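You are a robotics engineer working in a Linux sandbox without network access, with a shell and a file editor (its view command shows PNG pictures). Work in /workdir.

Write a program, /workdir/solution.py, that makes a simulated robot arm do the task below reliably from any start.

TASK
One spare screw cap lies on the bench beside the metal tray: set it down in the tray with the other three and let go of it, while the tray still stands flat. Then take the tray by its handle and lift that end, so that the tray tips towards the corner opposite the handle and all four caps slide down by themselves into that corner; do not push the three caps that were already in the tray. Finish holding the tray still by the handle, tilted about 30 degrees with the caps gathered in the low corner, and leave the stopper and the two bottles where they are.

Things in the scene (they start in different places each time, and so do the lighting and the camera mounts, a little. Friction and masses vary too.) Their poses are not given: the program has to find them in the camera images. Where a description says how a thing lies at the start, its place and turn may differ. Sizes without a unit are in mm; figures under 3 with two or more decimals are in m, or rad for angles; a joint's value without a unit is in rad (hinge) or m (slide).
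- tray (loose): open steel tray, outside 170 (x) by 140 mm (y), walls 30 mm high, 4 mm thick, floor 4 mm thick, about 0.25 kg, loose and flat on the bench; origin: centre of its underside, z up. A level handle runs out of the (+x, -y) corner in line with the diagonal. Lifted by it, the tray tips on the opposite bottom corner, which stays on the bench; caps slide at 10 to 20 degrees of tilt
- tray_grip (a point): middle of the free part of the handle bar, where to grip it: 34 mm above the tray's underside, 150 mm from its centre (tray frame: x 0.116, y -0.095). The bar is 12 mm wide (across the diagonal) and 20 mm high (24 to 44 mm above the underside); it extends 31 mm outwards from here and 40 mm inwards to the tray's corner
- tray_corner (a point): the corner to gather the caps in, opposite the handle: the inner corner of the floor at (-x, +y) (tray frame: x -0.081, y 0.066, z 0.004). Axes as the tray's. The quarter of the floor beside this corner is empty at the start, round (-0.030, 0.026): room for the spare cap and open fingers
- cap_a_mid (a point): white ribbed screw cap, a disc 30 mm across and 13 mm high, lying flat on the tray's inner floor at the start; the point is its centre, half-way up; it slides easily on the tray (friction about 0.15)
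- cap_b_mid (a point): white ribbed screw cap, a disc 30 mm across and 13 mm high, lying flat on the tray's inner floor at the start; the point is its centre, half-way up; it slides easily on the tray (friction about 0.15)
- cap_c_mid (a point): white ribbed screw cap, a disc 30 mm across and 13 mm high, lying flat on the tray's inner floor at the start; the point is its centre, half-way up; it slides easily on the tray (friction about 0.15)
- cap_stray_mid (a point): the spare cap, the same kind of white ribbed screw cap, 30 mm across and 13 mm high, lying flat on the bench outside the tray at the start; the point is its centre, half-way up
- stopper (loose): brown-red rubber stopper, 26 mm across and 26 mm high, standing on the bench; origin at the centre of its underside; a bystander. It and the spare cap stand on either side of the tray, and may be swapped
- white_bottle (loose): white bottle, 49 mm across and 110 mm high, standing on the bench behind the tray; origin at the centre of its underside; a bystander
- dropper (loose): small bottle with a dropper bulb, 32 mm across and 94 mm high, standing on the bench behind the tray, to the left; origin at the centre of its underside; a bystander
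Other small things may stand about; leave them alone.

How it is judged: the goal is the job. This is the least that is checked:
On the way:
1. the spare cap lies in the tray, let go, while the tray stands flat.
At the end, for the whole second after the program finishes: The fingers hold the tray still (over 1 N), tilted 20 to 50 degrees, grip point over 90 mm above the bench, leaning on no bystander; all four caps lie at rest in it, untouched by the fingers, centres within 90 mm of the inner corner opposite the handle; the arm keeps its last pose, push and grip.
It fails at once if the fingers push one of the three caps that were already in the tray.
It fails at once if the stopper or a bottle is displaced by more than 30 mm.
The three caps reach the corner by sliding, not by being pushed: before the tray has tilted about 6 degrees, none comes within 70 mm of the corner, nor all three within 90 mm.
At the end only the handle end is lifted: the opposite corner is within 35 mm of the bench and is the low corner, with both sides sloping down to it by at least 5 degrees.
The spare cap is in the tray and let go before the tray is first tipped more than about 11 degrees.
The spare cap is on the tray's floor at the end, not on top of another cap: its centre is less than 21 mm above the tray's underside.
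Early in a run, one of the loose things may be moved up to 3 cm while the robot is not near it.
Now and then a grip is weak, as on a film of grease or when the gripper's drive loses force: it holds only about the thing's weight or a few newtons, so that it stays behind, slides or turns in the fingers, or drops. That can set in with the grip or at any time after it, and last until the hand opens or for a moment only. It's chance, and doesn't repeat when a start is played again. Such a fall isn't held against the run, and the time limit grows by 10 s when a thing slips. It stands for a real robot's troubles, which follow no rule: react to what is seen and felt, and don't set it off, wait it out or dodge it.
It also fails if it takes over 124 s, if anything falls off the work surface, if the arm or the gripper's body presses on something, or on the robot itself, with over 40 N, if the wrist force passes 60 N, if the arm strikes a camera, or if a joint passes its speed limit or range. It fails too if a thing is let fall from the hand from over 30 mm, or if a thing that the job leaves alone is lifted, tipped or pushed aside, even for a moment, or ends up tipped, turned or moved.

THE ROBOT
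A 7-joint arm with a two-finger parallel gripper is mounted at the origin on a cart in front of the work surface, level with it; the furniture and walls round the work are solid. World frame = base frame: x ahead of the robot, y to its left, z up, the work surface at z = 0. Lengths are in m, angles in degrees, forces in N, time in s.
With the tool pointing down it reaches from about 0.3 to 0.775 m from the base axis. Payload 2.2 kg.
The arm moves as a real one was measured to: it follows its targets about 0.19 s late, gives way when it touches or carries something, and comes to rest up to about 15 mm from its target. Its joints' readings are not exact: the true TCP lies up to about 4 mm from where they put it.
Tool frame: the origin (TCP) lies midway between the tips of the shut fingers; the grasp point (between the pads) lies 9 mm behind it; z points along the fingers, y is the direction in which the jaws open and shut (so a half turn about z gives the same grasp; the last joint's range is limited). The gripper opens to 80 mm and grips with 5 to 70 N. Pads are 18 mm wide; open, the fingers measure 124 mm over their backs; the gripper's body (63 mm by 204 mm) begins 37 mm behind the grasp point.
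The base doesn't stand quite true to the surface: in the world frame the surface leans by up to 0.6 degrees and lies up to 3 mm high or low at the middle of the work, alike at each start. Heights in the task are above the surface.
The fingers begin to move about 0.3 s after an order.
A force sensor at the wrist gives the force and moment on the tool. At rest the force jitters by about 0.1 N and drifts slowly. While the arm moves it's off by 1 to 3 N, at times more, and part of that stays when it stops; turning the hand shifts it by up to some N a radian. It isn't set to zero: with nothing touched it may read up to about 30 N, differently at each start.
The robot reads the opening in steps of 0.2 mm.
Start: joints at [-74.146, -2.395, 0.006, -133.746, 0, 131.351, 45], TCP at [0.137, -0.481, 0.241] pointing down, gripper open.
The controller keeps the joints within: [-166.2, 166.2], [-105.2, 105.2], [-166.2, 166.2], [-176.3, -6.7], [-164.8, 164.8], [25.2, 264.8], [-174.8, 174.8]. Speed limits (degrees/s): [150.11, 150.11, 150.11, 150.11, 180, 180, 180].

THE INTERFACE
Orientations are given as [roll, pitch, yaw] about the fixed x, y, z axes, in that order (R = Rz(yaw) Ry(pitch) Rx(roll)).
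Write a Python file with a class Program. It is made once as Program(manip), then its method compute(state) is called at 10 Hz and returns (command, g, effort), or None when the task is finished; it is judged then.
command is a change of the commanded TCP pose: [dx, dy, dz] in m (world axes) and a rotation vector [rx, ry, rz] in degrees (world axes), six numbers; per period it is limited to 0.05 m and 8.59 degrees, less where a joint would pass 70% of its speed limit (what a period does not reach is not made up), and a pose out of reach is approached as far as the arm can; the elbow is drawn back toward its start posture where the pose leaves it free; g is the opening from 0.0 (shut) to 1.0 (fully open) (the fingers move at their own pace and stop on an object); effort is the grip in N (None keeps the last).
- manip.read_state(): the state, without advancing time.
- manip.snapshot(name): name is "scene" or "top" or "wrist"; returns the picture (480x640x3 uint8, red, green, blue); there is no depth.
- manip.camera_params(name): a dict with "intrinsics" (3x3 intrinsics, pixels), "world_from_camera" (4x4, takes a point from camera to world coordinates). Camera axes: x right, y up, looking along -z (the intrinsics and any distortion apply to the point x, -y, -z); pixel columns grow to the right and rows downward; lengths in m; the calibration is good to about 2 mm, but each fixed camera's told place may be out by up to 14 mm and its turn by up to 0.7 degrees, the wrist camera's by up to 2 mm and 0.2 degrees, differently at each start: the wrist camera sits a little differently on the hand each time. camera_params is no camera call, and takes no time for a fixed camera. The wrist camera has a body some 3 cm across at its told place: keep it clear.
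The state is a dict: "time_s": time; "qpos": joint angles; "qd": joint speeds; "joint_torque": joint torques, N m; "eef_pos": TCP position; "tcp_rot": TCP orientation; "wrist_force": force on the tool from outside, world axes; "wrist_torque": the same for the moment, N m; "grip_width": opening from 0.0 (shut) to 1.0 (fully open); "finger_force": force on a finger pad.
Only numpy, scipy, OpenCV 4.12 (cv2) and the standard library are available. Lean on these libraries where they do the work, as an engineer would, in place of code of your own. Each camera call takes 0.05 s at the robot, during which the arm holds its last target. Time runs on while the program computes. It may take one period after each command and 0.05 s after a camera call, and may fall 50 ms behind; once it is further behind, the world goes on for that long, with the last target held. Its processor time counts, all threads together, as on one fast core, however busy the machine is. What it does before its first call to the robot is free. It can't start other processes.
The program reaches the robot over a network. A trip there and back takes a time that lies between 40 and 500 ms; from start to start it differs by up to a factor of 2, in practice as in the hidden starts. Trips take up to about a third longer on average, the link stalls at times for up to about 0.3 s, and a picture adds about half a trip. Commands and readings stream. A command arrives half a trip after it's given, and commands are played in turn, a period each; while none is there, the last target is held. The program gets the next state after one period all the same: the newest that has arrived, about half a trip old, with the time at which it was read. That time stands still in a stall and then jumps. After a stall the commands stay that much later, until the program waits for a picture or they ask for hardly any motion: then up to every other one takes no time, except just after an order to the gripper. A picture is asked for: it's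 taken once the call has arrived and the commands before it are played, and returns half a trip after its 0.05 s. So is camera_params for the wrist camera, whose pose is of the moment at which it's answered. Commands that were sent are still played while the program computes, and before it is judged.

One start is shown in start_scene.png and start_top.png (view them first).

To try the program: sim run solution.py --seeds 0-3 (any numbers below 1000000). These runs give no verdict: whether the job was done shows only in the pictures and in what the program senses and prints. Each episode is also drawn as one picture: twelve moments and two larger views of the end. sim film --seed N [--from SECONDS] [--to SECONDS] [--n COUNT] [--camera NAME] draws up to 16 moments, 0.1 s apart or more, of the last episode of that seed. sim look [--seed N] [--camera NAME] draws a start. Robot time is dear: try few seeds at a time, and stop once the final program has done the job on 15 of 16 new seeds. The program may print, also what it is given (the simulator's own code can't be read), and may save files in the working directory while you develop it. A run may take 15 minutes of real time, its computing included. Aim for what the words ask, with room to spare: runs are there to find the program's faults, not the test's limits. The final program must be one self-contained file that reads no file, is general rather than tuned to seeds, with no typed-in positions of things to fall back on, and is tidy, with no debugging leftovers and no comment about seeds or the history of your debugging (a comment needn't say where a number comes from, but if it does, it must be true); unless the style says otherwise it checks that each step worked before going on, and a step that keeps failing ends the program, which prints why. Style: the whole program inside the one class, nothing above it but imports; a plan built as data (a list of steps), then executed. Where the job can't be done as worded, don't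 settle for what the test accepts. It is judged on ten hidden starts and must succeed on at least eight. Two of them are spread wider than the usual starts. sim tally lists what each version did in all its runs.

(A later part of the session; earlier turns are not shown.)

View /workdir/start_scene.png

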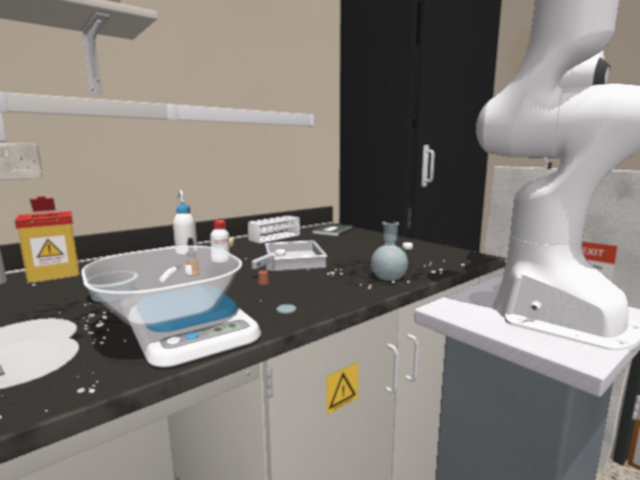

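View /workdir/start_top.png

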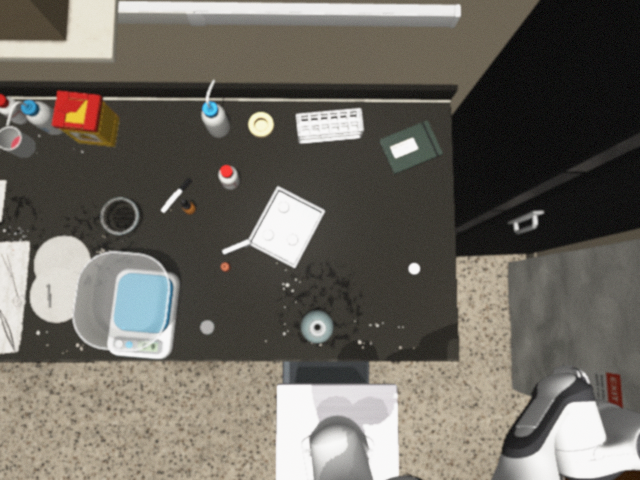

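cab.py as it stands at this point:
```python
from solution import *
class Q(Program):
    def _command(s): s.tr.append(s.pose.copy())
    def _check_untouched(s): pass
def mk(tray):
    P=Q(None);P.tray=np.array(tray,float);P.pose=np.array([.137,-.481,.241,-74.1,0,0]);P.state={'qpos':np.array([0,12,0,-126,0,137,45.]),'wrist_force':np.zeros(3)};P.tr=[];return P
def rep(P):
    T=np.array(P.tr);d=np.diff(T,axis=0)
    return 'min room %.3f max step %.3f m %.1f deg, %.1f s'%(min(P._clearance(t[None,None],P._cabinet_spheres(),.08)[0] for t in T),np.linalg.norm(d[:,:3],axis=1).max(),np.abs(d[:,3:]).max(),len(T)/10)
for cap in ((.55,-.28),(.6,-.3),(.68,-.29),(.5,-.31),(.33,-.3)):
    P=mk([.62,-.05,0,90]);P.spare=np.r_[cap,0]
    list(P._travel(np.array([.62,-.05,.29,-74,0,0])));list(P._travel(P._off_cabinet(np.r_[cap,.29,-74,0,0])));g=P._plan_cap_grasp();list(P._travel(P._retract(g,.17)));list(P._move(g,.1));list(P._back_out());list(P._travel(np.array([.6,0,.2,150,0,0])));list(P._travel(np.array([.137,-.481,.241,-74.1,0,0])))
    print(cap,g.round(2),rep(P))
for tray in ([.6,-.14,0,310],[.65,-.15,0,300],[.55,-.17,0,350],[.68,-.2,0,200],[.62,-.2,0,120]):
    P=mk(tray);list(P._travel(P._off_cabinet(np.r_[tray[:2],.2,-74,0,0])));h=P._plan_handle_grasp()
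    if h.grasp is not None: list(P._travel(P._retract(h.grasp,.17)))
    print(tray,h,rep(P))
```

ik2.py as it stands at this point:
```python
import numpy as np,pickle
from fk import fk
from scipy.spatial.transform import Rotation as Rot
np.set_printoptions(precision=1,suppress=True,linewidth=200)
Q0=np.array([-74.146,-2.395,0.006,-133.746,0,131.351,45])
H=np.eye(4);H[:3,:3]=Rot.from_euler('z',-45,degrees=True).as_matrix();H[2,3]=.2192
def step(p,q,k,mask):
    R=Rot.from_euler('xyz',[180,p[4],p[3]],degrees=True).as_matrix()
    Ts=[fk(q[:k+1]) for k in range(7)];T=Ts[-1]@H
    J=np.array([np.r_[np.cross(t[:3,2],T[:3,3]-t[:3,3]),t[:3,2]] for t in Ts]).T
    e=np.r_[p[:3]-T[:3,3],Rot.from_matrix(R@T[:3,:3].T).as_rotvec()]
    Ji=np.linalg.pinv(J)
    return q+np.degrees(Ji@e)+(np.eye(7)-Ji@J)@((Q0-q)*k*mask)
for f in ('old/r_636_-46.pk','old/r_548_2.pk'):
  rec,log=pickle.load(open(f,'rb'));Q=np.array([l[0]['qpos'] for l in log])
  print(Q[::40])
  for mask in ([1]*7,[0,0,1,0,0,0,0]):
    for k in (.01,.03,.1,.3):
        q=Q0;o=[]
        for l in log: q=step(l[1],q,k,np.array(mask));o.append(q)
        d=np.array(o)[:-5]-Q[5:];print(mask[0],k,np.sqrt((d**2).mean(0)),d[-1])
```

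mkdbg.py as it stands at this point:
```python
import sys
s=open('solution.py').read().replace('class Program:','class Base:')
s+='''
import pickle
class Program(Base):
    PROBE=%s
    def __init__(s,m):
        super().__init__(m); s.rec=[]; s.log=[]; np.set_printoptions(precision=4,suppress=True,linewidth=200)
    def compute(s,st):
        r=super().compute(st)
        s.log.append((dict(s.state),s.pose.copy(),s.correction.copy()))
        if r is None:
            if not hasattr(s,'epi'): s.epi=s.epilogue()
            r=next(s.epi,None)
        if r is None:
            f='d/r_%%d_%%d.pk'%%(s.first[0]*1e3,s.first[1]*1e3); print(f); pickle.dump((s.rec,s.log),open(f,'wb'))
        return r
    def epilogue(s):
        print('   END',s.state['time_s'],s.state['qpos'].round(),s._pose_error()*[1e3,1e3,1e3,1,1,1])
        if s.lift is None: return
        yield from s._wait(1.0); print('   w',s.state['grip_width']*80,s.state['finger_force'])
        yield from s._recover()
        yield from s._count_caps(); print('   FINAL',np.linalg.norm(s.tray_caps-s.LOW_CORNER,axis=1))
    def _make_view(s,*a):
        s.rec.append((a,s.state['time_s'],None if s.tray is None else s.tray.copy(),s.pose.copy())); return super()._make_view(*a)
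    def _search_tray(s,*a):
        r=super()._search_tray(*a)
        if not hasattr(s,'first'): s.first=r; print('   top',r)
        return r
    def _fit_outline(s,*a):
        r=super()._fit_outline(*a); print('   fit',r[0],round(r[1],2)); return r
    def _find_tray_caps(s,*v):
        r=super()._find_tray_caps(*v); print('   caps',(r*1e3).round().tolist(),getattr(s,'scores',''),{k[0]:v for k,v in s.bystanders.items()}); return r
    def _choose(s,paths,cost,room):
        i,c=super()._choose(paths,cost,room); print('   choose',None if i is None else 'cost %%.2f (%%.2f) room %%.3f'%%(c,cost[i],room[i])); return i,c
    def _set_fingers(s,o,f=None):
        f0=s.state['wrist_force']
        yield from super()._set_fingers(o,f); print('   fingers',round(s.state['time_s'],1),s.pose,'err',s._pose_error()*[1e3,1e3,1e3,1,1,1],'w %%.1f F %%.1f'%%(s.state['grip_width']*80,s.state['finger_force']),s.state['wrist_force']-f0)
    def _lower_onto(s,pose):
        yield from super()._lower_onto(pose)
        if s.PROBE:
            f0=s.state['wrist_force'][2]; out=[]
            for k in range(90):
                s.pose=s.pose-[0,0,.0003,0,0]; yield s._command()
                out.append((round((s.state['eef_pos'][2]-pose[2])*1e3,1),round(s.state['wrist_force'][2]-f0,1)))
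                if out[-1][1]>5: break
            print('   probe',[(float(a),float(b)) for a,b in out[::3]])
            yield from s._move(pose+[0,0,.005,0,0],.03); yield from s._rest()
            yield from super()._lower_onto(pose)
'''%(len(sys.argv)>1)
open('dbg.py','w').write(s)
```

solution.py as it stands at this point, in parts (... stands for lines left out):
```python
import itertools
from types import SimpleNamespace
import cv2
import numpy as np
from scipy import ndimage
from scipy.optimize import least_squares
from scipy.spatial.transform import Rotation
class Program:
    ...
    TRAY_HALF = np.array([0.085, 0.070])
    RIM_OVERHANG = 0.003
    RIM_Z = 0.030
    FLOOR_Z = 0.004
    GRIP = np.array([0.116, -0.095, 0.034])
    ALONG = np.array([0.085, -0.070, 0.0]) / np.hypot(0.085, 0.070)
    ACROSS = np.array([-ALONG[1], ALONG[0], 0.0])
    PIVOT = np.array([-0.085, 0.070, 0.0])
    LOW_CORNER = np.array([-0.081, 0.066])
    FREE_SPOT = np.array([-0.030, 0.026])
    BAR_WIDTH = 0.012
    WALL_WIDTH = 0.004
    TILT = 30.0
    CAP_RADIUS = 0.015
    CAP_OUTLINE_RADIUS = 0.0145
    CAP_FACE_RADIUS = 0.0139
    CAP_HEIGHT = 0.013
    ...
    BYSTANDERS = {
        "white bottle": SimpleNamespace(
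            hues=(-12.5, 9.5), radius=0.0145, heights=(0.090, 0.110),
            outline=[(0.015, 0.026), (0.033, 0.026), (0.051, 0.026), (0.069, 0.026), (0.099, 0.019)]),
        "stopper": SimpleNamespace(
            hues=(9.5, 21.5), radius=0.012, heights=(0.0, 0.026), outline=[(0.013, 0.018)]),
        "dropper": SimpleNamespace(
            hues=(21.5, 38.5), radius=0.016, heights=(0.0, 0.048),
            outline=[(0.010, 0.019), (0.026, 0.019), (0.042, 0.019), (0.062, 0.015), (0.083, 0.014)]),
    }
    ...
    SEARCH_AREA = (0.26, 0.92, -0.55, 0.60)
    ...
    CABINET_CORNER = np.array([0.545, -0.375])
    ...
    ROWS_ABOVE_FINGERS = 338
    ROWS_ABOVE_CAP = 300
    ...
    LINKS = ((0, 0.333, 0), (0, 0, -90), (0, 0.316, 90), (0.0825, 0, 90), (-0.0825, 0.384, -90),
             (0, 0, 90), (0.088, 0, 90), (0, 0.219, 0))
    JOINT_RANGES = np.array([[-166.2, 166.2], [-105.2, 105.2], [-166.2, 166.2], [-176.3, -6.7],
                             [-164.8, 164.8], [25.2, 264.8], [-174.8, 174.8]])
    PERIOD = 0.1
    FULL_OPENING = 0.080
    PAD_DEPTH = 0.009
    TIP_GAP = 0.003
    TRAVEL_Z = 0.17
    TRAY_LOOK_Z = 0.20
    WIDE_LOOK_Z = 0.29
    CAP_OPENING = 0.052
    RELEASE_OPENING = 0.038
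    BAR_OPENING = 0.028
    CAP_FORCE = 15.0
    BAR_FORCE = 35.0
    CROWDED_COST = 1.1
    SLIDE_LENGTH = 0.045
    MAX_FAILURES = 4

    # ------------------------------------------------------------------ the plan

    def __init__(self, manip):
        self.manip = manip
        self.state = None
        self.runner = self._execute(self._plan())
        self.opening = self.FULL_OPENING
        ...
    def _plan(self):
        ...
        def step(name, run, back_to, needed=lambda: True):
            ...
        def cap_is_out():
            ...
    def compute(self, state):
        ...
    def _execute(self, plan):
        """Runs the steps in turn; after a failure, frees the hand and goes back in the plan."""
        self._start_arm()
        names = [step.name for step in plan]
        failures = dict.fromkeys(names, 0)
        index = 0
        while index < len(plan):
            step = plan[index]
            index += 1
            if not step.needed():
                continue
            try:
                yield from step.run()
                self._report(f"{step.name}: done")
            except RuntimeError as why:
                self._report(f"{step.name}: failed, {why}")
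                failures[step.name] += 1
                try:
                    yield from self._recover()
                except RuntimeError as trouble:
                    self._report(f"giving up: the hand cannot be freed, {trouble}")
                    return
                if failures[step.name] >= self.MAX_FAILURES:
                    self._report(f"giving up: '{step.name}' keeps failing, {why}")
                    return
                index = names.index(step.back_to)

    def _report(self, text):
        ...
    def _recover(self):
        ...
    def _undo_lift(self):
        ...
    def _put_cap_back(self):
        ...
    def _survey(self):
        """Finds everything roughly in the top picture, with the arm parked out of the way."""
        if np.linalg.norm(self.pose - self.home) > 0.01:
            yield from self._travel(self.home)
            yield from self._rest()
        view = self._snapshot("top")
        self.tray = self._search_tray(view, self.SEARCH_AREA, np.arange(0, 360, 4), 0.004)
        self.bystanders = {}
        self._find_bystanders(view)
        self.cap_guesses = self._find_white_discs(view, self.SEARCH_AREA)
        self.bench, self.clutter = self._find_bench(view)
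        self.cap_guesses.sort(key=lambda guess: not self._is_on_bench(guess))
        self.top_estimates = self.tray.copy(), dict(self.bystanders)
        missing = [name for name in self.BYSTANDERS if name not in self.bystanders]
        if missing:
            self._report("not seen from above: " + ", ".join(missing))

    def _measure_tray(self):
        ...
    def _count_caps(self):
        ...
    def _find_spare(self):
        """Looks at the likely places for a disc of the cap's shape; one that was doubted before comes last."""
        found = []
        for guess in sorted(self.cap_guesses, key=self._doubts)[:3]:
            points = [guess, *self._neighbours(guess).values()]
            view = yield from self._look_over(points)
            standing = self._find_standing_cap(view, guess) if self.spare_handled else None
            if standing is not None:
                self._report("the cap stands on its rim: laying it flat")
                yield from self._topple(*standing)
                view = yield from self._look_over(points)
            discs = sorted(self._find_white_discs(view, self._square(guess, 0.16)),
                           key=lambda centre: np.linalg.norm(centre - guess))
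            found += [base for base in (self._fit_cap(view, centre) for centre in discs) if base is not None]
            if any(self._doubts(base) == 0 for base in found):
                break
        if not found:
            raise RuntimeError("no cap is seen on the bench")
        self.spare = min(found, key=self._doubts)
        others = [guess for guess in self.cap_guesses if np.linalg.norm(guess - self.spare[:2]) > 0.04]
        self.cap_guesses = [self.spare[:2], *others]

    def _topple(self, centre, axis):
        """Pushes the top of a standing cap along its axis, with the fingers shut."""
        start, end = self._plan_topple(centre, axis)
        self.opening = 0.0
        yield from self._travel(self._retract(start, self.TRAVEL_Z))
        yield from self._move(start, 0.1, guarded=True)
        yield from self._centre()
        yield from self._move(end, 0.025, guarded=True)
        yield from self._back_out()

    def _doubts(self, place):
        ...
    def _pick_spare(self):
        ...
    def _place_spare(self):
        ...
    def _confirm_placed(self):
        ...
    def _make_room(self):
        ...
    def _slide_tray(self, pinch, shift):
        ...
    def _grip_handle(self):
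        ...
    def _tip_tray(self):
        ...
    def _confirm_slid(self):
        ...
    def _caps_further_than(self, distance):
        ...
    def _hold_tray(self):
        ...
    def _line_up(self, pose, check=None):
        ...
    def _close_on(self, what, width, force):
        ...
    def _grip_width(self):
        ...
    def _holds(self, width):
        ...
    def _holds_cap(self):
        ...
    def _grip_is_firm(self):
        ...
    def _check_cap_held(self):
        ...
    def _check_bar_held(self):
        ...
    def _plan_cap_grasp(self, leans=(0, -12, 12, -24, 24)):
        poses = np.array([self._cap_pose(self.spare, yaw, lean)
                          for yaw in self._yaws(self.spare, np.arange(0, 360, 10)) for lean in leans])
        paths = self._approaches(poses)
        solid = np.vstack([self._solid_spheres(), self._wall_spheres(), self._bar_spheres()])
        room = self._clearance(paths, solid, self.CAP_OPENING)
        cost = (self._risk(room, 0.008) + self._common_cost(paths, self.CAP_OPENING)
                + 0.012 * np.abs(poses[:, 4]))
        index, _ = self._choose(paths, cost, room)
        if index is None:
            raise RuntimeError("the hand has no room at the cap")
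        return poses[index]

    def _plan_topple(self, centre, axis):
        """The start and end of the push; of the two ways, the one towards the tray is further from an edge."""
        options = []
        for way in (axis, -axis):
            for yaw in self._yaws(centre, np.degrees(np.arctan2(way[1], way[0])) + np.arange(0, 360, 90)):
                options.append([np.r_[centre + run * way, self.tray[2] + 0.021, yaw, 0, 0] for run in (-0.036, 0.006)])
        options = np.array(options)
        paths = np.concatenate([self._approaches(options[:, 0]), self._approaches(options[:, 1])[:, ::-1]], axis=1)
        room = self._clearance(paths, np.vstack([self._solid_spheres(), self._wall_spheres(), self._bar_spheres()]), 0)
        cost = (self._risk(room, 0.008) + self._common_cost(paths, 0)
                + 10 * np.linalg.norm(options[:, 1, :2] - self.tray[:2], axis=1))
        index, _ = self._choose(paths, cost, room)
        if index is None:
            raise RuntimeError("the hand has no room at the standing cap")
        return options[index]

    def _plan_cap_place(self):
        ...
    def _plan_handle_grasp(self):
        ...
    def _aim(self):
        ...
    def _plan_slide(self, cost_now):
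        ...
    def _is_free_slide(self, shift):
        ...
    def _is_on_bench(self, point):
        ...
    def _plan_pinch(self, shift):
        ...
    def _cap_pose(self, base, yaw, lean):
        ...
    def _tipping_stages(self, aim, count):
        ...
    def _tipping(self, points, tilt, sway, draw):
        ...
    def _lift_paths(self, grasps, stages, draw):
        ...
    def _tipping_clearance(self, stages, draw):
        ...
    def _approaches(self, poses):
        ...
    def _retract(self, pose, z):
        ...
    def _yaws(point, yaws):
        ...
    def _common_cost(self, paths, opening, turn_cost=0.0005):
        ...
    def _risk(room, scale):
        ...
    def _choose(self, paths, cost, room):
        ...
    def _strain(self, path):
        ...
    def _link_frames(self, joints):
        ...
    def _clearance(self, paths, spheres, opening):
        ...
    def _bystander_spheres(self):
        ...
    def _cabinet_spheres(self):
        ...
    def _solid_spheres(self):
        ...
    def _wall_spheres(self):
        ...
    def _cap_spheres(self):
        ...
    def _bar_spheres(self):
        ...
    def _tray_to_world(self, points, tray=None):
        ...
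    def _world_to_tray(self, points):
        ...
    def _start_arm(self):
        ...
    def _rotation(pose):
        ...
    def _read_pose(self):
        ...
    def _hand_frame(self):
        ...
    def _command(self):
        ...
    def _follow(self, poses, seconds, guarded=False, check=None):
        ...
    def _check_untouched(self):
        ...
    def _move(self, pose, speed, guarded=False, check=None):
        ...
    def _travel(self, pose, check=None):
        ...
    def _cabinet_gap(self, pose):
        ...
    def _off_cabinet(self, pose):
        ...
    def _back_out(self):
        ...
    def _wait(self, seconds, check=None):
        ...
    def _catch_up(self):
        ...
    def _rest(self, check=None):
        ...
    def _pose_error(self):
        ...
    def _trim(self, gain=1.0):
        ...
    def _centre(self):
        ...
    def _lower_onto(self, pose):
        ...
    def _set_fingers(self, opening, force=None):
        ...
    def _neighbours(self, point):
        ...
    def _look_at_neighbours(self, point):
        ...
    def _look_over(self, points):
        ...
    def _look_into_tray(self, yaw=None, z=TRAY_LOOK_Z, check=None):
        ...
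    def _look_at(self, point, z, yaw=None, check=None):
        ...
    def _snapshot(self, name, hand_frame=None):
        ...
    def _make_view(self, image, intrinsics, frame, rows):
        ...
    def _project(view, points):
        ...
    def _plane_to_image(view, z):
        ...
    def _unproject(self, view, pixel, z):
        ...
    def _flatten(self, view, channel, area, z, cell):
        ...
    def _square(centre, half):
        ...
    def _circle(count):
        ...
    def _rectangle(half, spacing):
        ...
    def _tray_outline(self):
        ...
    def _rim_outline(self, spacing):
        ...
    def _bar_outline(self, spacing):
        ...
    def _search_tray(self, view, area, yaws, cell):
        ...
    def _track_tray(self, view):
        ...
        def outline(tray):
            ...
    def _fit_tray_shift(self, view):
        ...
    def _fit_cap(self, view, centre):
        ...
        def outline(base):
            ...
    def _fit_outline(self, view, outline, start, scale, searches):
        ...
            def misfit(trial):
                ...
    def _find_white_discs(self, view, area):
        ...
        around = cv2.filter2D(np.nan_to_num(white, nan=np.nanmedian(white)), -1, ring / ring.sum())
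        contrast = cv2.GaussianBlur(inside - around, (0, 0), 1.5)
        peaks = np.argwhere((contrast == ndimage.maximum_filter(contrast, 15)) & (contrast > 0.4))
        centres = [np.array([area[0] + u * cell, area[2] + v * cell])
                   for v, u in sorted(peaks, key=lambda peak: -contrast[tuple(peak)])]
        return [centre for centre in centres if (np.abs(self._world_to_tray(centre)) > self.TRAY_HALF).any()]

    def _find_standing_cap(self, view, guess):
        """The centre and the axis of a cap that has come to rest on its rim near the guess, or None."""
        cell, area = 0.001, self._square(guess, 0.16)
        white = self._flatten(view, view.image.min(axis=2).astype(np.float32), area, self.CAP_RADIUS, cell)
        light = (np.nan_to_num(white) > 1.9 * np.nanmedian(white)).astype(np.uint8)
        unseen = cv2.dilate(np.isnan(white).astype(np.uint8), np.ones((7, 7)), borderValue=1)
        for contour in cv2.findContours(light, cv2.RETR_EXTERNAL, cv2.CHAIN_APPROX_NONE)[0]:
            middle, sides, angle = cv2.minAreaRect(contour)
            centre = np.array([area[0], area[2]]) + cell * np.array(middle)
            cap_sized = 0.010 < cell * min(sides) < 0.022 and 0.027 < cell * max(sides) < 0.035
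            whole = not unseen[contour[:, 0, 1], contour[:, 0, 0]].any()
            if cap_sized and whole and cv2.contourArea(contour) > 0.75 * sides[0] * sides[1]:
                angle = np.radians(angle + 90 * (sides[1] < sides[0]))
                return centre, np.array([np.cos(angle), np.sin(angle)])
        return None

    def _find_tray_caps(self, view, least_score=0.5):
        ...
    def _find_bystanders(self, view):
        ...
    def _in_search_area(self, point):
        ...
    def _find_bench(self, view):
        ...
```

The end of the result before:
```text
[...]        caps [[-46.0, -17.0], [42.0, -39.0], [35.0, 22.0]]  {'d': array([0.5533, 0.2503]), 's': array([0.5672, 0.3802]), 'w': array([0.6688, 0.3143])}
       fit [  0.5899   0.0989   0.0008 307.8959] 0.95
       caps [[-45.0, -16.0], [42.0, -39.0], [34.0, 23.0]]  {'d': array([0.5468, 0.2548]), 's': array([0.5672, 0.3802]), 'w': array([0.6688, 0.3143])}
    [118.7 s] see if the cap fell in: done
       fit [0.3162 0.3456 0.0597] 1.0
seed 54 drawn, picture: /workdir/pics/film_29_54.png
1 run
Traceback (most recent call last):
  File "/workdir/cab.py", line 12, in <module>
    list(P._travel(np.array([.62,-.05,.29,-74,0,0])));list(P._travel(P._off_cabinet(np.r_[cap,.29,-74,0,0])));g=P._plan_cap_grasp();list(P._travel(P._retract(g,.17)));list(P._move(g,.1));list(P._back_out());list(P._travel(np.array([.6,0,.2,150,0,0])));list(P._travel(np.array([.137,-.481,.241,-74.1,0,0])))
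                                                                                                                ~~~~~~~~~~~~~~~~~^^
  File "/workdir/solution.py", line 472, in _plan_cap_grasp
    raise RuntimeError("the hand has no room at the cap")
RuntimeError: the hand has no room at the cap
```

```bash
cd /workdir; sim film --seed 54 --from 42 --to 57 --n 16 --camera wrist
```

View /workdir/pics/part_2_54.png

View /workdir/pics/film_29_54.png

```text
picture: /workdir/pics/part_2_54.png
```

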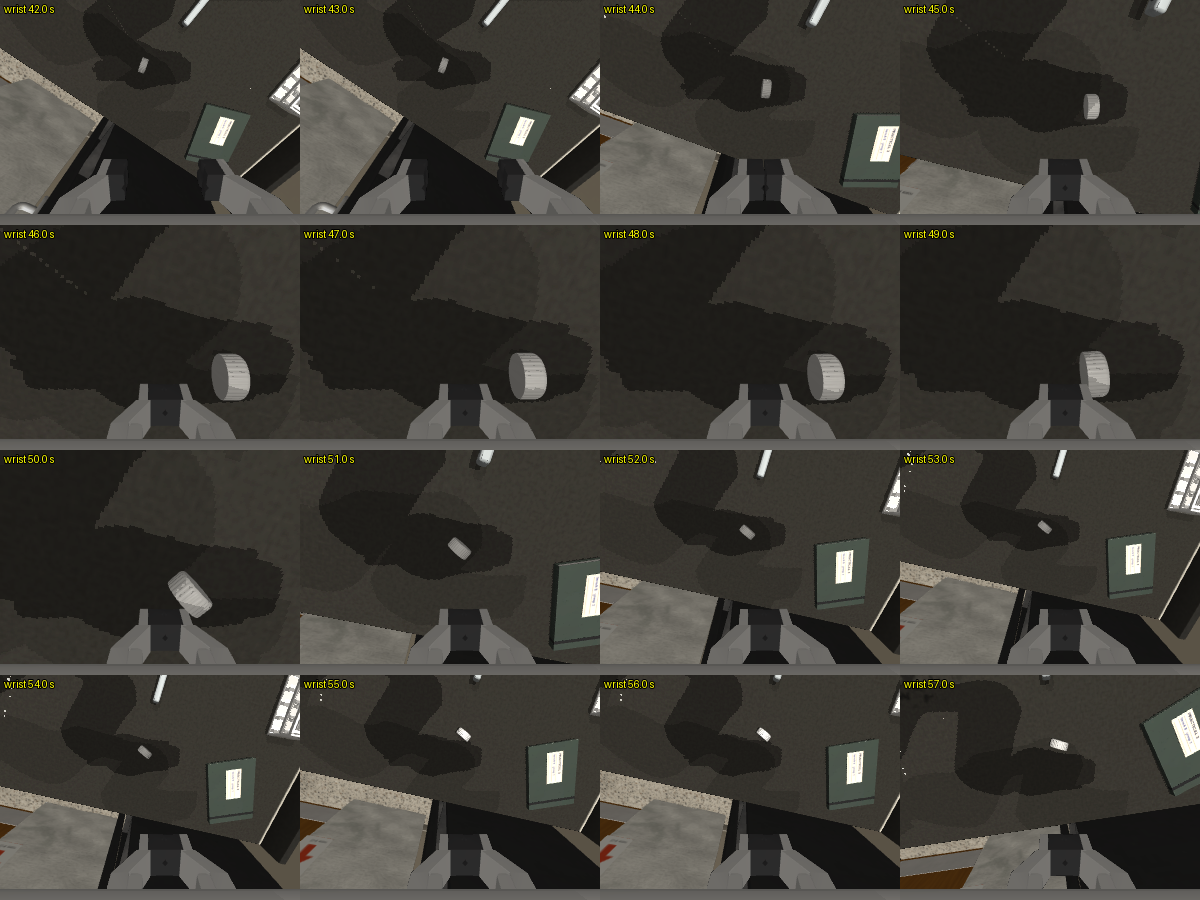

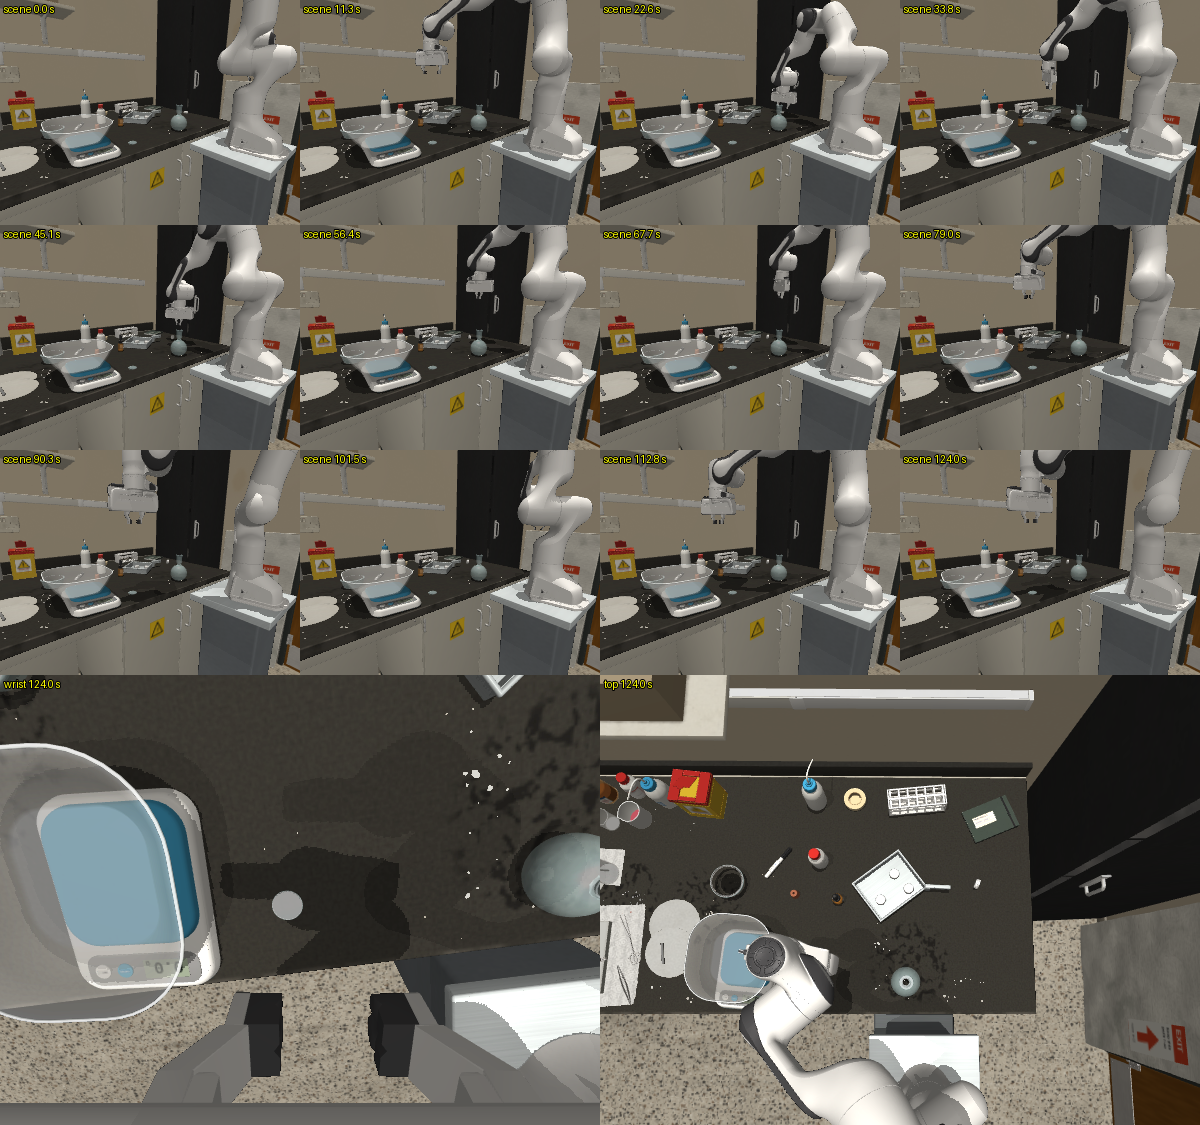

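```bash
cd /workdir; python3 - <<'E'
s=open('solution.py').read()
def rep(a,b,n=1):
    global s
    assert s.count(a)==n,(s.count(a),a)
    s=s.replace(a,b)
rep('"""Pushes the top of a standing cap along its axis, with the fingers shut."""','"""Pushes the top of a standing cap along its axis, with both finger tips side by side."""')
rep("        self.opening = 0.0\n        yield from self._travel(self._retract(start","        self.opening = self.PUSH_OPENING\n        yield from self._travel(self._retract(start")
rep("    CAP_FORCE = 15.0\n","    PUSH_OPENING = 0.010\n    CAP_FORCE = 15.0\n")
rep("+ np.arange(0, 360, 90)):","+ np.array([0, 180])):")
rep("for run in (-0.036, 0.006)","for run in (-0.034, 0.008)")
rep('''        room = self._clearance(paths, np.vstack([self._solid_spheres(), self._wall_spheres(), self._bar_spheres()]), 0)
        cost = (self._risk(room, 0.008) + self._common_cost(paths, 0)''','''        solid = np.vstack([self._solid_spheres(), self._wall_spheres(), self._bar_spheres()])
        room = self._clearance(paths, solid, self.PUSH_OPENING)
        cost = (self._risk(room, 0.008) + self._common_cost(paths, self.PUSH_OPENING)''')
rep('''    def _find_standing_cap(self, view, guess):
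        """The centre and the axis of a cap that has come to rest on its rim near the guess, or None."""
        cell, area = 0.001, self._square(guess, 0.16)
''','''    def _find_standing_cap(self, view, area):
        """The centre and the axis of a dropped cap that has come to rest on its rim, or None."""
        if not self.spare_handled:
            return None
        cell = 0.001
''')
rep("            standing = self._find_standing_cap(view, guess) if self.spare_handled else None\n","            area = self._square(guess, 0.16)\n            standing = self._find_standing_cap(view, area)\n")
rep('''self._find_white_discs(view, self._square(guess, 0.16)),
                           key=''','''self._find_white_discs(view, area), key=''')
rep("0.027 < cell * max(sides) < 0.035","0.027 < cell * max(sides) < 0.037")
rep("        self.cap_guesses.sort(","        standing = self._find_standing_cap(view, self.SEARCH_AREA)\n        if standing is not None:\n            self.cap_guesses.insert(0, standing[0])\n        self.cap_guesses.sort(")
rep("    MAX_FAILURES = 4\n","    MAX_FAILURES = 4\n    LATEST_RETRY_S = 112.0\n")
rep('''                index = names.index(step.back_to)''','''                if self.state["time_s"] > self.LATEST_RETRY_S:
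                    self._report(f"giving up: no time is left to try '{step.name}' again, {why}")
                    return
                index = names.index(step.back_to)''')
open('solution.py','w').write(s)
c=open('cab.py').read()
c=c.replace("    def _command(s): s.tr.append(s.pose.copy())","""    def _command(s):
        s.tr.append(s.pose.copy());q=np.radians(s.state['qpos']);f=s._link_frames(q);a=f[:-1,:3,2];J=np.hstack([np.cross(a,f[-1,:3,3]-f[:-1,:3,3]),a]).T
        e=np.r_[s.pose[:3]-f[-1,:3,3],Rotation.from_matrix(s._rotation(s.pose).as_matrix()@f[-1,:3,:3].T).as_rotvec()];p=-.07*q*(np.arange(7)==2)
        s.state['qpos']=np.degrees(q+p+np.linalg.pinv(J)@(e-J@p))""").replace("np.array([0,12,0,-126,0,137,45.])","np.array([-74.146,-2.395,0.006,-133.746,0,131.351,45])").replace("(.33,-.3))","(.33,-.3),(.28,-.2),(.3,.1),(.68,.35))")
open('cab.py','w').write(c)
E
python3 cab.py; python3 mkdbg.py; tail -n 9 inj1.py > t; sed 's/^class Program(Base)/class Dbg(Base)/' dbg.py > inj1.py; sed -n '/^class Program(Dbg)/,$p' t >> inj1.py;  sim run inj1.py --seeds 54 | grep -v "caps \[" | cut -c1-190
```

```text
(0.55, -0.28) [  0.55  -0.28   0.   100.     0.     0.  ] min room 0.030 max step 0.032 m 7.5 deg, 18.5 s
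(0.6, -0.3) [ 0.6 -0.3  0.  90.  12.   0. ] min room 0.039 max step 0.032 m 7.5 deg, 18.8 s
(0.68, -0.29) [ 0.68 -0.29  0.   90.    0.    0.  ] min room 0.029 max step 0.032 m 7.5 deg, 18.6 s
(0.5, -0.31) [  0.5   -0.31   0.   130.     0.     0.  ] min room 0.036 max step 0.032 m 7.5 deg, 19.7 s
(0.33, -0.3) [  0.33  -0.3    0.   -70.     0.     0.  ] min room 0.040 max step 0.032 m 7.5 deg, 18.6 s
(0.28, -0.2) [  0.28  -0.2    0.   -70.     0.     0.  ] min room 0.040 max step 0.032 m 7.5 deg, 18.5 s
(0.3, 0.1) [  0.3   0.1   0.  -60.   12.    0. ] min room 0.040 max step 0.032 m 7.5 deg, 18.4 s
(0.68, 0.35) [  0.68   0.35   0.   -70.     0.     0.  ] min room 0.040 max step 0.032 m 7.5 deg, 18.7 s
[0.6, -0.14, 0, 310] namespace(grasp=array([ 6.01803530e-01, -2.91488746e-01,  2.51367302e-02,  9.05275402e+01,
        1.00000000e+01,  0.00000000e+00]), aim=0.0, draw=0.0, cost=np.float64(0.06120184587202025)) min room 0.039 max step 0.031 m 7.3 deg, 7.1 s
[0.65, -0.15, 0, 300] namespace(grasp=array([ 6.25470386e-01, -2.99500471e-01,  2.51367302e-02,  8.05275402e+01,
        1.00000000e+01,  0.00000000e+00]), aim=0.0, draw=0.0, cost=np.float64(0.12718306531688206)) min room 0.032 max step 0.032 m 7.2 deg, 7.1 s
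[0.55, -0.17, 0, 350] namespace(grasp=array([ 6.43517335e-01, -2.78759316e-01,  2.62057714e-02,  1.30527540e+02,
        3.00000000e+01,  0.00000000e+00]), aim=0.0, draw=0.0, cost=np.float64(0.46653691081121706)) min room 0.045 max step 0.032 m 7.5 deg, 7.5 s
[0.68, -0.2, 0, 200] namespace(grasp=array([  0.53850374,  -0.15040354,   0.025     , -19.47245985,
         0.        ,   0.        ]), aim=0.0, draw=0.0, cost=np.float64(0.0006631224658180548)) min room 0.029 max step 0.032 m 5.8 deg, 4.7 s
[0.62, -0.2, 0, 120] namespace(grasp=array([ 6.44272413e-01, -5.20410532e-02,  2.50000000e-02, -9.94724598e+01,
        0.00000000e+00,  0.00000000e+00]), aim=0.0, draw=0.0, cost=np.float64(0.00030263361451835896)) min room 0.033 max step 0.031 m 3.8 deg, 4.0 s
seed 54: ran (113.66 s, 1.59 s of it while the program computed)
  peaks (forces smoothed over 0.04 s; joint_speed as a share of its limit): {'wrist_N': 1.95, 'joint_speed': 0.4}
  printed:
       top [  0.6     0.094   0.    308.   ]
    [  1.1 s] survey the bench: done
       fit [  0.5924   0.094    0.0003 307.8201] 0.88
    [  9.9 s] measure the tray: done
       fit [ 0.5535 -0.2833  0.0048] 1.0
    [ 14.2 s] find the spare cap: done
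       choose cost 0.12 (0.12) room 0.039
       fit [ 0.5526 -0.2783 -0.0024] 1.0
       fingers 27.2 [  0.5526  -0.2783   0.0006 100.       0.       0.    ] err [ 0.1452  0.2376 -0.4591  0.1096 -0.0741 -0.1006] w 29.2 F 15.0 [ 0.2489 -0.0038 -0.3068]
    [ 30.1 s] pick up the spare cap: done
       choose cost 1.05 (1.05) room 0.013
    [ 32.0 s] set the cap in the tray: failed, the cap is not between the fingers
       fingers 33.7 [ 0.5905  0.01    0.1937 68.4286  0.      0.    ] err [-12.8917   1.7098   7.5585   0.0776   1.4825  -0.9035] w 44.8 F 0.0 [-0.1178 -0.0263 -0.4766]
       fit [  0.5887   0.0974   0.0007 308.1476] 0.8
       fit [  0.5889   0.0971   0.0009 308.1689] 0.89
    [ 39.4 s] see if the cap fell in: done
    [ 42.8 s] the cap stands on its rim: laying it flat
       choose cost 3.21 (3.21) room 0.022
    [ 57.4 s] the cap stands on its rim: laying it flat
       choose cost 3.09 (3.09) room 0.022
    [ 69.4 s] find the spare cap: failed, no cap is seen on the bench
    [ 73.7 s] survey the bench: done
       fit [  0.5921   0.0941   0.0003 307.7572] 0.91
    [ 82.6 s] measure the tray: done
       fit [  0.5907   0.0983   0.0009 308.2308] 0.77
       fit [  0.5898   0.0988   0.0008 307.9155] 0.96
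    [ 88.8 s] see if the cap fell in: done
    [ 92.3 s] the cap stands on its rim: laying it flat
       choose cost 3.57 (3.57) room 0.022
       fit [0.3137 0.3502 0.062 ] 1.0
       fit [ 0.8061 -0.2159  0.0008] 0.0
    [112.1 s] find the spare cap: failed, no cap is seen on the bench
    [112.1 s] giving up: no time is left to try 'find the spare cap' again, no cap is seen on the bench
       END 112.1083 [-10.  33.  -8. -76.   4. 111.  -0.] [-3.5911  2.3106  4.162   1.2778  1.0713 -0.5692]
    d/r_600_93.pk
seed 54 drawn, picture: /workdir/pics/film_30_54.png
1 run
```

```bash
cd /workdir && wc -l solution.py && sed -n 1,420p solution.py
```

```bash
cd /workdir && sed -n 420,860p solution.py
```

```bash
cd /workdir && sed -n 860,1300p solution.py; cat mkdbg.py; cat inj1.py | sed -n '/^class Program(Dbg)/,$p'
```

```bash
cd /workdir && sim film --seed 54 --from 42 --to 57 --n 16 --camera wrist; sim tally
```

```text
1251 solution.py
import itertools
from types import SimpleNamespace

import cv2
import numpy as np
from scipy import ndimage
from scipy.optimize import least_squares
from scipy.spatial.transform import Rotation


class Program:
    """Puts the spare cap into the tray, then tips the tray by its handle.

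    A hand pose is (x, y, z, yaw, lean, sway) in m and degrees: a positive lean tips the top of
    the hand towards its camera, and sway rolls it about the level line along its yaw.
    A tray pose is (x, y, z, yaw). Obstacles are spheres (x, y, z, r).
    A step that did not work raises RuntimeError with the reason.
    """

    # The tray, in its own frame.
    TRAY_HALF = np.array([0.085, 0.070])
    RIM_OVERHANG = 0.003
    RIM_Z = 0.030
    FLOOR_Z = 0.004
    GRIP = np.array([0.116, -0.095, 0.034])
    ALONG = np.array([0.085, -0.070, 0.0]) / np.hypot(0.085, 0.070)
    ACROSS = np.array([-ALONG[1], ALONG[0], 0.0])
    PIVOT = np.array([-0.085, 0.070, 0.0])
    LOW_CORNER = np.array([-0.081, 0.066])
    FREE_SPOT = np.array([-0.030, 0.026])
    BAR_WIDTH = 0.012
    WALL_WIDTH = 0.004
    TILT = 30.0

    CAP_RADIUS = 0.015
    CAP_OUTLINE_RADIUS = 0.0145
    CAP_FACE_RADIUS = 0.0139
    CAP_HEIGHT = 0.013

    # Each has a coloured cylinder to be found by, and an outline of (z, r) spheres to be kept clear of.
    BYSTANDERS = {
        "white bottle": SimpleNamespace(
            hues=(-12.5, 9.5), radius=0.0145, heights=(0.090, 0.110),
            outline=[(0.015, 0.026), (0.033, 0.026), (0.051, 0.026), (0.069, 0.026), (0.099, 0.019)]),
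        "stopper": SimpleNamespace(
            hues=(9.5, 21.5), radius=0.012, heights=(0.0, 0.026), outline=[(0.013, 0.018)]),
        "dropper": SimpleNamespace(
            hues=(21.5, 38.5), radius=0.016, heights=(0.0, 0.048),
            outline=[(0.010, 0.019), (0.026, 0.019), (0.042, 0.019), (0.062, 0.015), (0.083, 0.014)]),
    }

    # The part of the world that is searched: (x min, x max, y min, y max).
    SEARCH_AREA = (0.26, 0.92, -0.55, 0.60)

    # The room's tall cabinet, with its door handle, fills everything ahead and to the right of this corner.
    CABINET_CORNER = np.array([0.545, -0.375])

    # The rows of the wrist picture that the fingers, or a cap held in them, leave free.
    ROWS_ABOVE_FINGERS = 338
    ROWS_ABOVE_CAP = 300

    # The arm: modified Denavit-Hartenberg rows (a, d, alpha), the last one leading to the TCP.
    LINKS = ((0, 0.333, 0), (0, 0, -90), (0, 0.316, 90), (0.0825, 0, 90), (-0.0825, 0.384, -90),
             (0, 0, 90), (0.088, 0, 90), (0, 0.219, 0))
    JOINT_RANGES = np.array([[-166.2, 166.2], [-105.2, 105.2], [-166.2, 166.2], [-176.3, -6.7],
                             [-164.8, 164.8], [25.2, 264.8], [-174.8, 174.8]])

    PERIOD = 0.1
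    FULL_OPENING = 0.080
    PAD_DEPTH = 0.009
    TIP_GAP = 0.003
    TRAVEL_Z = 0.17
    TRAY_LOOK_Z = 0.20
    WIDE_LOOK_Z = 0.29
    CAP_OPENING = 0.052
    RELEASE_OPENING = 0.038
    BAR_OPENING = 0.028
    PUSH_OPENING = 0.010
    CAP_FORCE = 15.0
    BAR_FORCE = 35.0
    CROWDED_COST = 1.1
    SLIDE_LENGTH = 0.045
    MAX_FAILURES = 4
    LATEST_RETRY_S = 112.0

    # ------------------------------------------------------------------ the plan

    def __init__(self, manip):
        self.manip = manip
        self.state = None
        self.runner = self._execute(self._plan())
        self.opening = self.FULL_OPENING
        self.force = self.CAP_FORCE
        self.tray = None
        self.tray_touched = False
        self.tray_caps = np.zeros((0, 2))
        self.bystanders = {}
        self.just_seen = set()
        self.clutter = np.zeros((0, 4))
        self.bench = None
        self.top_estimates = None
        self.cap_guesses = []
        self.doubted = []
        self.spare = None
        self.spare_handled = False
        self.spare_in_tray = False
        self.cap_lean = 0.0
        self.handle_plan = None
        self.lift = None
        self.grasp_frame = None

    def _plan(self):
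        """The steps in order, each with the step to go back to if it fails."""
        def step(name, run, back_to, needed=lambda: True):
            return SimpleNamespace(name=name, run=run, back_to=back_to, needed=needed)

        def cap_is_out():
            return not self.spare_in_tray

        return [
            step("survey the bench", self._survey, "survey the bench"),
            step("measure the tray", self._measure_tray, "survey the bench"),
            step("see if the cap fell in", self._count_caps, "survey the bench",
                 lambda: self.spare_handled and cap_is_out()),
            step("find the spare cap", self._find_spare, "survey the bench", cap_is_out),
            step("pick up the spare cap", self._pick_spare, "find the spare cap", cap_is_out),
            step("set the cap in the tray", self._place_spare, "see if the cap fell in", cap_is_out),
            step("check that the cap is in", self._confirm_placed, "find the spare cap", cap_is_out),
            step("measure the tray again", self._look_into_tray, "survey the bench", lambda: self.tray_touched),
            step("see to room at the handle", self._make_room, "measure the tray again"),
            step("grip the handle", self._grip_handle, "measure the tray again"),
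            step("tip the tray", self._tip_tray, "measure the tray again"),
            step("check that the caps slid", self._confirm_slid, "measure the tray again"),
            step("hold the tray still", self._hold_tray, "measure the tray again"),
        ]

    def compute(self, state):
        self.state = state
        return next(self.runner, None)

    def _execute(self, plan):
        """Runs the steps in turn; after a failure, frees the hand and goes back in the plan."""
        self._start_arm()
        names = [step.name for step in plan]
        failures = dict.fromkeys(names, 0)
        index = 0
        while index < len(plan):
            step = plan[index]
            index += 1
            if not step.needed():
                continue
            try:
                yield from step.run()
                self._report(f"{step.name}: done")
            except RuntimeError as why:
                self._report(f"{step.name}: failed, {why}")
                failures[step.name] += 1
                try:
                    yield from self._recover()
                except RuntimeError as trouble:
                    self._report(f"giving up: the hand cannot be freed, {trouble}")
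                    return
                if failures[step.name] >= self.MAX_FAILURES:
                    self._report(f"giving up: '{step.name}' keeps failing, {why}")
                    return
                if self.state["time_s"] > self.LATEST_RETRY_S:
                    self._report(f"giving up: no time is left to try '{step.name}' again, {why}")
                    return
                index = names.index(step.back_to)

    def _report(self, text):
        print(f"[{self.state['time_s']:5.1f} s] {text}")

    def _recover(self):
        """Lowers whatever is still held, lets go, and gets the hand back to travel height."""
        if self.lift is not None:
            yield from self._undo_lift()
        elif self._holds_cap() and self.pose[2] > 0.02:
            yield from self._put_cap_back()
        if self.opening == 0.0:
            yield from self._set_fingers(max(self.BAR_OPENING, self._grip_width() + 0.009))
        yield from self._back_out()

    def _undo_lift(self):
        """Takes the handle back down for as long as it is held; an empty hand leaves by the top of the lift."""
        lift, self.lift = self.lift, None
        index = np.argmin(np.linalg.norm(lift - self.pose, axis=1))
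        yield from self._rest()
        while index > 0 and self._grip_width() > self.BAR_WIDTH / 2:
            index -= 1
            self.pose = lift[index]
            yield self._command()
        yield from self._rest()
        yield from self._set_fingers(self.BAR_OPENING)
        if index > 0:
            yield from self._follow(lift[index:], 0.5 + 2.0 * (1 - index / len(lift)))
            yield from self._move(np.r_[self.pose[:2], self.TRAVEL_Z + 0.01, self.pose[3:]], 0.1)

    def _put_cap_back(self):
        yield from self._back_out()
        grasp = self._plan_cap_grasp([self.cap_lean])
        yield from self._travel(self._retract(grasp, self.TRAVEL_Z))
        yield from self._move(self._retract(grasp, grasp[2] + 0.02), 0.12)
        yield from self._centre()
        yield from self._lower_onto(grasp)

    # ------------------------------------------------------------------ the steps

    def _survey(self):
        """Finds everything roughly in the top picture, with the arm parked out of the way."""
        if np.linalg.norm(self.pose - self.home) > 0.01:
            yield from self._travel(self.home)
            yield from self._rest()
        view = self._snapshot("top")
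        self.tray = self._search_tray(view, self.SEARCH_AREA, np.arange(0, 360, 4), 0.004)
        self.bystanders = {}
        self._find_bystanders(view)
        self.cap_guesses = self._find_white_discs(view, self.SEARCH_AREA)
        self.bench, self.clutter = self._find_bench(view)
        standing = self._find_standing_cap(view, self.SEARCH_AREA)
        if standing is not None:
            self.cap_guesses.insert(0, standing[0])
        self.cap_guesses.sort(key=lambda guess: not self._is_on_bench(guess))
        self.top_estimates = self.tray.copy(), dict(self.bystanders)
        missing = [name for name in self.BYSTANDERS if name not in self.bystanders]
        if missing:
            self._report("not seen from above: " + ", ".join(missing))

    def _measure_tray(self):
        """Measures the tray with the wrist camera, and shifts what only the top camera saw to match."""
        yield from self._look_into_tray(z=self.WIDE_LOOK_Z)
        top_tray, top_bystanders = self.top_estimates
        offset = self.tray[:2] - top_tray[:2]
        self.clutter[:, :2] += offset
        self.bench += offset
        self.cap_guesses = [guess + offset for guess in self.cap_guesses]
        for name, centre in top_bystanders.items():
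            if name not in self.just_seen:
                self.bystanders[name] = centre + offset
        yield from self._look_at_neighbours(self._tray_to_world(np.r_[self.FREE_SPOT, 0]))

    def _count_caps(self):
        """Counts the caps in the tray, from a second side if the first look shows fewer than four."""
        for turn in (0, 60):
            yaw = min(self._yaws(self.tray, self.pose[3] + np.array([turn, -turn, 90, -90])),
                      key=lambda yaw: abs(abs(yaw - self.pose[3]) - turn))
            yield from self._look_into_tray(yaw)
            self.spare_in_tray = len(self.tray_caps) >= 4
            if self.spare_in_tray:
                return

    def _find_spare(self):
        """Looks at the likely places for a disc of the cap's shape; one that was doubted before comes last."""
        found = []
        for guess in sorted(self.cap_guesses, key=self._doubts)[:3]:
            points = [guess, *self._neighbours(guess).values()]
            view = yield from self._look_over(points)
            area = self._square(guess, 0.16)
            standing = self._find_standing_cap(view, area)
            if standing is not None:
                self._report("the cap stands on its rim: laying it flat")
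                yield from self._topple(*standing)
                view = yield from self._look_over(points)
            discs = sorted(self._find_white_discs(view, area), key=lambda centre: np.linalg.norm(centre - guess))
            found += [base for base in (self._fit_cap(view, centre) for centre in discs) if base is not None]
            if any(self._doubts(base) == 0 for base in found):
                break
        if not found:
            raise RuntimeError("no cap is seen on the bench")
        self.spare = min(found, key=self._doubts)
        others = [guess for guess in self.cap_guesses if np.linalg.norm(guess - self.spare[:2]) > 0.04]
        self.cap_guesses = [self.spare[:2], *others]

    def _topple(self, centre, axis):
        """Pushes the top of a standing cap along its axis, with both finger tips side by side."""
        start, end = self._plan_topple(centre, axis)
        self.opening = self.PUSH_OPENING
        yield from self._travel(self._retract(start, self.TRAVEL_Z))
        yield from self._move(start, 0.1, guarded=True)
        yield from self._centre()
        yield from self._move(end, 0.025, guarded=True)
        yield from self._back_out()

    def _doubts(self, place):
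        return sum(np.linalg.norm(place[:2] - doubted) < 0.03 for doubted in self.doubted)

    def _pick_spare(self):
        grasp = self._plan_cap_grasp()
        self.opening = self.CAP_OPENING
        yield from self._travel(self._retract(grasp, self.TRAVEL_Z))
        yield from self._move(self._retract(grasp, 0.08), 0.12, guarded=True)
        yield from self._rest()
        seen = self._fit_cap(self._snapshot("wrist"), self.spare[:2])
        if seen is None:
            self.doubted.append(self.spare[:2])
            raise RuntimeError("from near by it does not look like the cap")
        if np.linalg.norm(seen[:2] - self.spare[:2]) > 0.018:
            raise RuntimeError("the cap is no longer where it was")
        grasp = self._cap_pose(seen, *grasp[3:5])
        self._trim()
        yield from self._move(self._retract(grasp, grasp[2] + 0.015), 0.06, guarded=True)
        yield from self._centre()
        yield from self._lower_onto(grasp)
        self.spare_handled = True
        self.cap_lean = grasp[4]
        yield from self._close_on("the cap", 2 * self.CAP_RADIUS, self.CAP_FORCE)
        yield from self._move(self._retract(grasp, self.TRAVEL_Z), 0.12, check=self._check_cap_held)
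        yield from self._rest(self._check_cap_held)

    def _place_spare(self):
        held = self._check_cap_held
        seen_before = self.tray_caps
        yield from self._look_into_tray(self._plan_cap_place()[3], check=held)
        self.tray_caps = np.vstack([self.tray_caps, seen_before])  # a cap missed in one look is still avoided
        place = self._plan_cap_place()
        self._trim()
        yield from self._travel(self._retract(place, self.TRAVEL_Z), held)
        yield from self._line_up(place, held)
        for rise in (0.030, 0.013):  # just above the rim, then just above the other caps
            yield from self._move(self._retract(place, place[2] + rise), 0.06, guarded=True, check=held)
            yield from self._centre()
            held()
        yield from self._lower_onto(place)
        yield from self._set_fingers(self.RELEASE_OPENING)
        yield from self._back_out()

    def _confirm_placed(self):
        yield from self._count_caps()
        if not self.spare_in_tray:
            raise RuntimeError(f"{len(self.tray_caps)} caps are seen in the tray")

    def _make_room(self):
        """Plans the grasp; if a bystander crowds the handle, first slides the tray aside by a wall."""
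        yield from self._look_at_neighbours(self._tray_to_world(self.GRIP))
        self.handle_plan = self._plan_handle_grasp()
        slide = self._plan_slide(self.handle_plan.cost) if self.handle_plan.cost > self.CROWDED_COST else None
        if slide is not None:
            self._report("the handle is crowded: sliding the tray aside")
            yield from self._slide_tray(*slide)
            yield from self._look_into_tray()
            self.handle_plan = self._plan_handle_grasp()
        if self.handle_plan.grasp is None:
            raise RuntimeError("the hand has no room at the handle")

    def _slide_tray(self, pinch, shift):
        self.opening = self.BAR_OPENING
        self.tray_touched = True
        yield from self._travel(self._retract(pinch, self.TRAVEL_Z))
        yield from self._line_up(pinch)
        yield from self._move(self._retract(pinch, pinch[2] + 0.02), 0.06, guarded=True)
        yield from self._centre()
        yield from self._move(pinch, 0.05, guarded=True)
        yield from self._centre()
        yield from self._close_on("the tray's wall", self.WALL_WIDTH, self.CAP_FORCE)
        yield from self._move(pinch + shift, 0.04, guarded=True)
        yield from self._centre()
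        self.tray[:2] += shift[:2]
        yield from self._set_fingers(self.BAR_OPENING)
        yield from self._back_out()

    def _grip_handle(self):
        grasp = self.handle_plan.grasp
        self.opening = self.BAR_OPENING
        self.tray_touched = True
        yield from self._travel(self._retract(grasp, self.TRAVEL_Z))
        yield from self._line_up(grasp)
        yield from self._move(self._retract(grasp, grasp[2] + 0.026), 0.06, guarded=True)
        yield from self._centre()
        yield from self._move(grasp, 0.05, guarded=True)
        yield from self._centre()
        yield from self._close_on("the handle", self.BAR_WIDTH, self.BAR_FORCE)
        self.grasp_frame = self._hand_frame()
        self.lift = self._lift_paths(grasp[None], self._tipping_stages(self.handle_plan.aim, 30),
                                     self.handle_plan.draw)[0]

    def _tip_tray(self):
        """Lifts the handle with the slope aimed from the caps at the corner, then levels the sway."""
        yield from self._follow(self.lift[:-1], 4.5, guarded=True, check=self._check_bar_held)
        yield from self._move(self.lift[-1], 0.02, guarded=True, check=self._check_bar_held)
        yield from self._rest(self._check_bar_held)
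        miss = np.linalg.norm(self._pose_error()[:3])
        if miss > 0.03:
            raise RuntimeError(f"the handle is {1000 * miss:.0f} mm from where it should be")
        for _ in range(5):
            self._trim(0.18)
            yield self._command()
        yield from self._rest(self._check_bar_held)

    def _confirm_slid(self):
        """Looks for caps left behind, on as much of the floor as the wrist camera sees, and rocks them free."""
        stragglers = self._caps_further_than(0.085)
        if len(stragglers) == 0:
            return
        side = np.sign((stragglers[0] - self.LOW_CORNER) @ self.ACROSS[:2])
        stages = [(self.TILT, 0), (self.TILT + 5, 15 * side), (self.TILT, 0)]
        rock = self._lift_paths(self.handle_plan.grasp[None], stages, self.handle_plan.draw)
        if min(self._clearance(rock, self._solid_spheres(), self.BAR_WIDTH)[0],
               self._tipping_clearance(stages, self.handle_plan.draw)) > 0.005:
            yield from self._follow(rock[0], 4.0, guarded=True, check=self._check_bar_held)
            yield from self._rest(self._check_bar_held)
        if len(self._caps_further_than(0.10)):
            raise RuntimeError("a cap has not slid into the corner")

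    def _caps_further_than(self, distance):
        """The tray has moved with the hand, so it is pictured as if the hand were still at the grasp."""
        caps = self._find_tray_caps(self._snapshot("wrist", self.grasp_frame), 0.6)
        return caps[np.linalg.norm(caps - self.LOW_CORNER, axis=1) > distance]

    def _hold_tray(self):
        """Compares two pictures of the handle between the fingers, to see that it is not creeping out."""
        before = self._snapshot("wrist")
        yield from self._wait(0.3, self._check_bar_held)
        after = self._snapshot("wrist")
        self._check_bar_held()
        column, row = self._project(after, self.state["eef_pos"]).astype(int)
        strip, search = slice(column - 15, column + 15), 20
        match = cv2.matchTemplate(after.shade[row - 140 - search:row + search, strip],
                                  before.shade[row - 140:row, strip], cv2.TM_CCOEFF_NORMED)
        if abs(match.argmax() - search) > 2:
            raise RuntimeError("the handle is slipping in the fingers")
```

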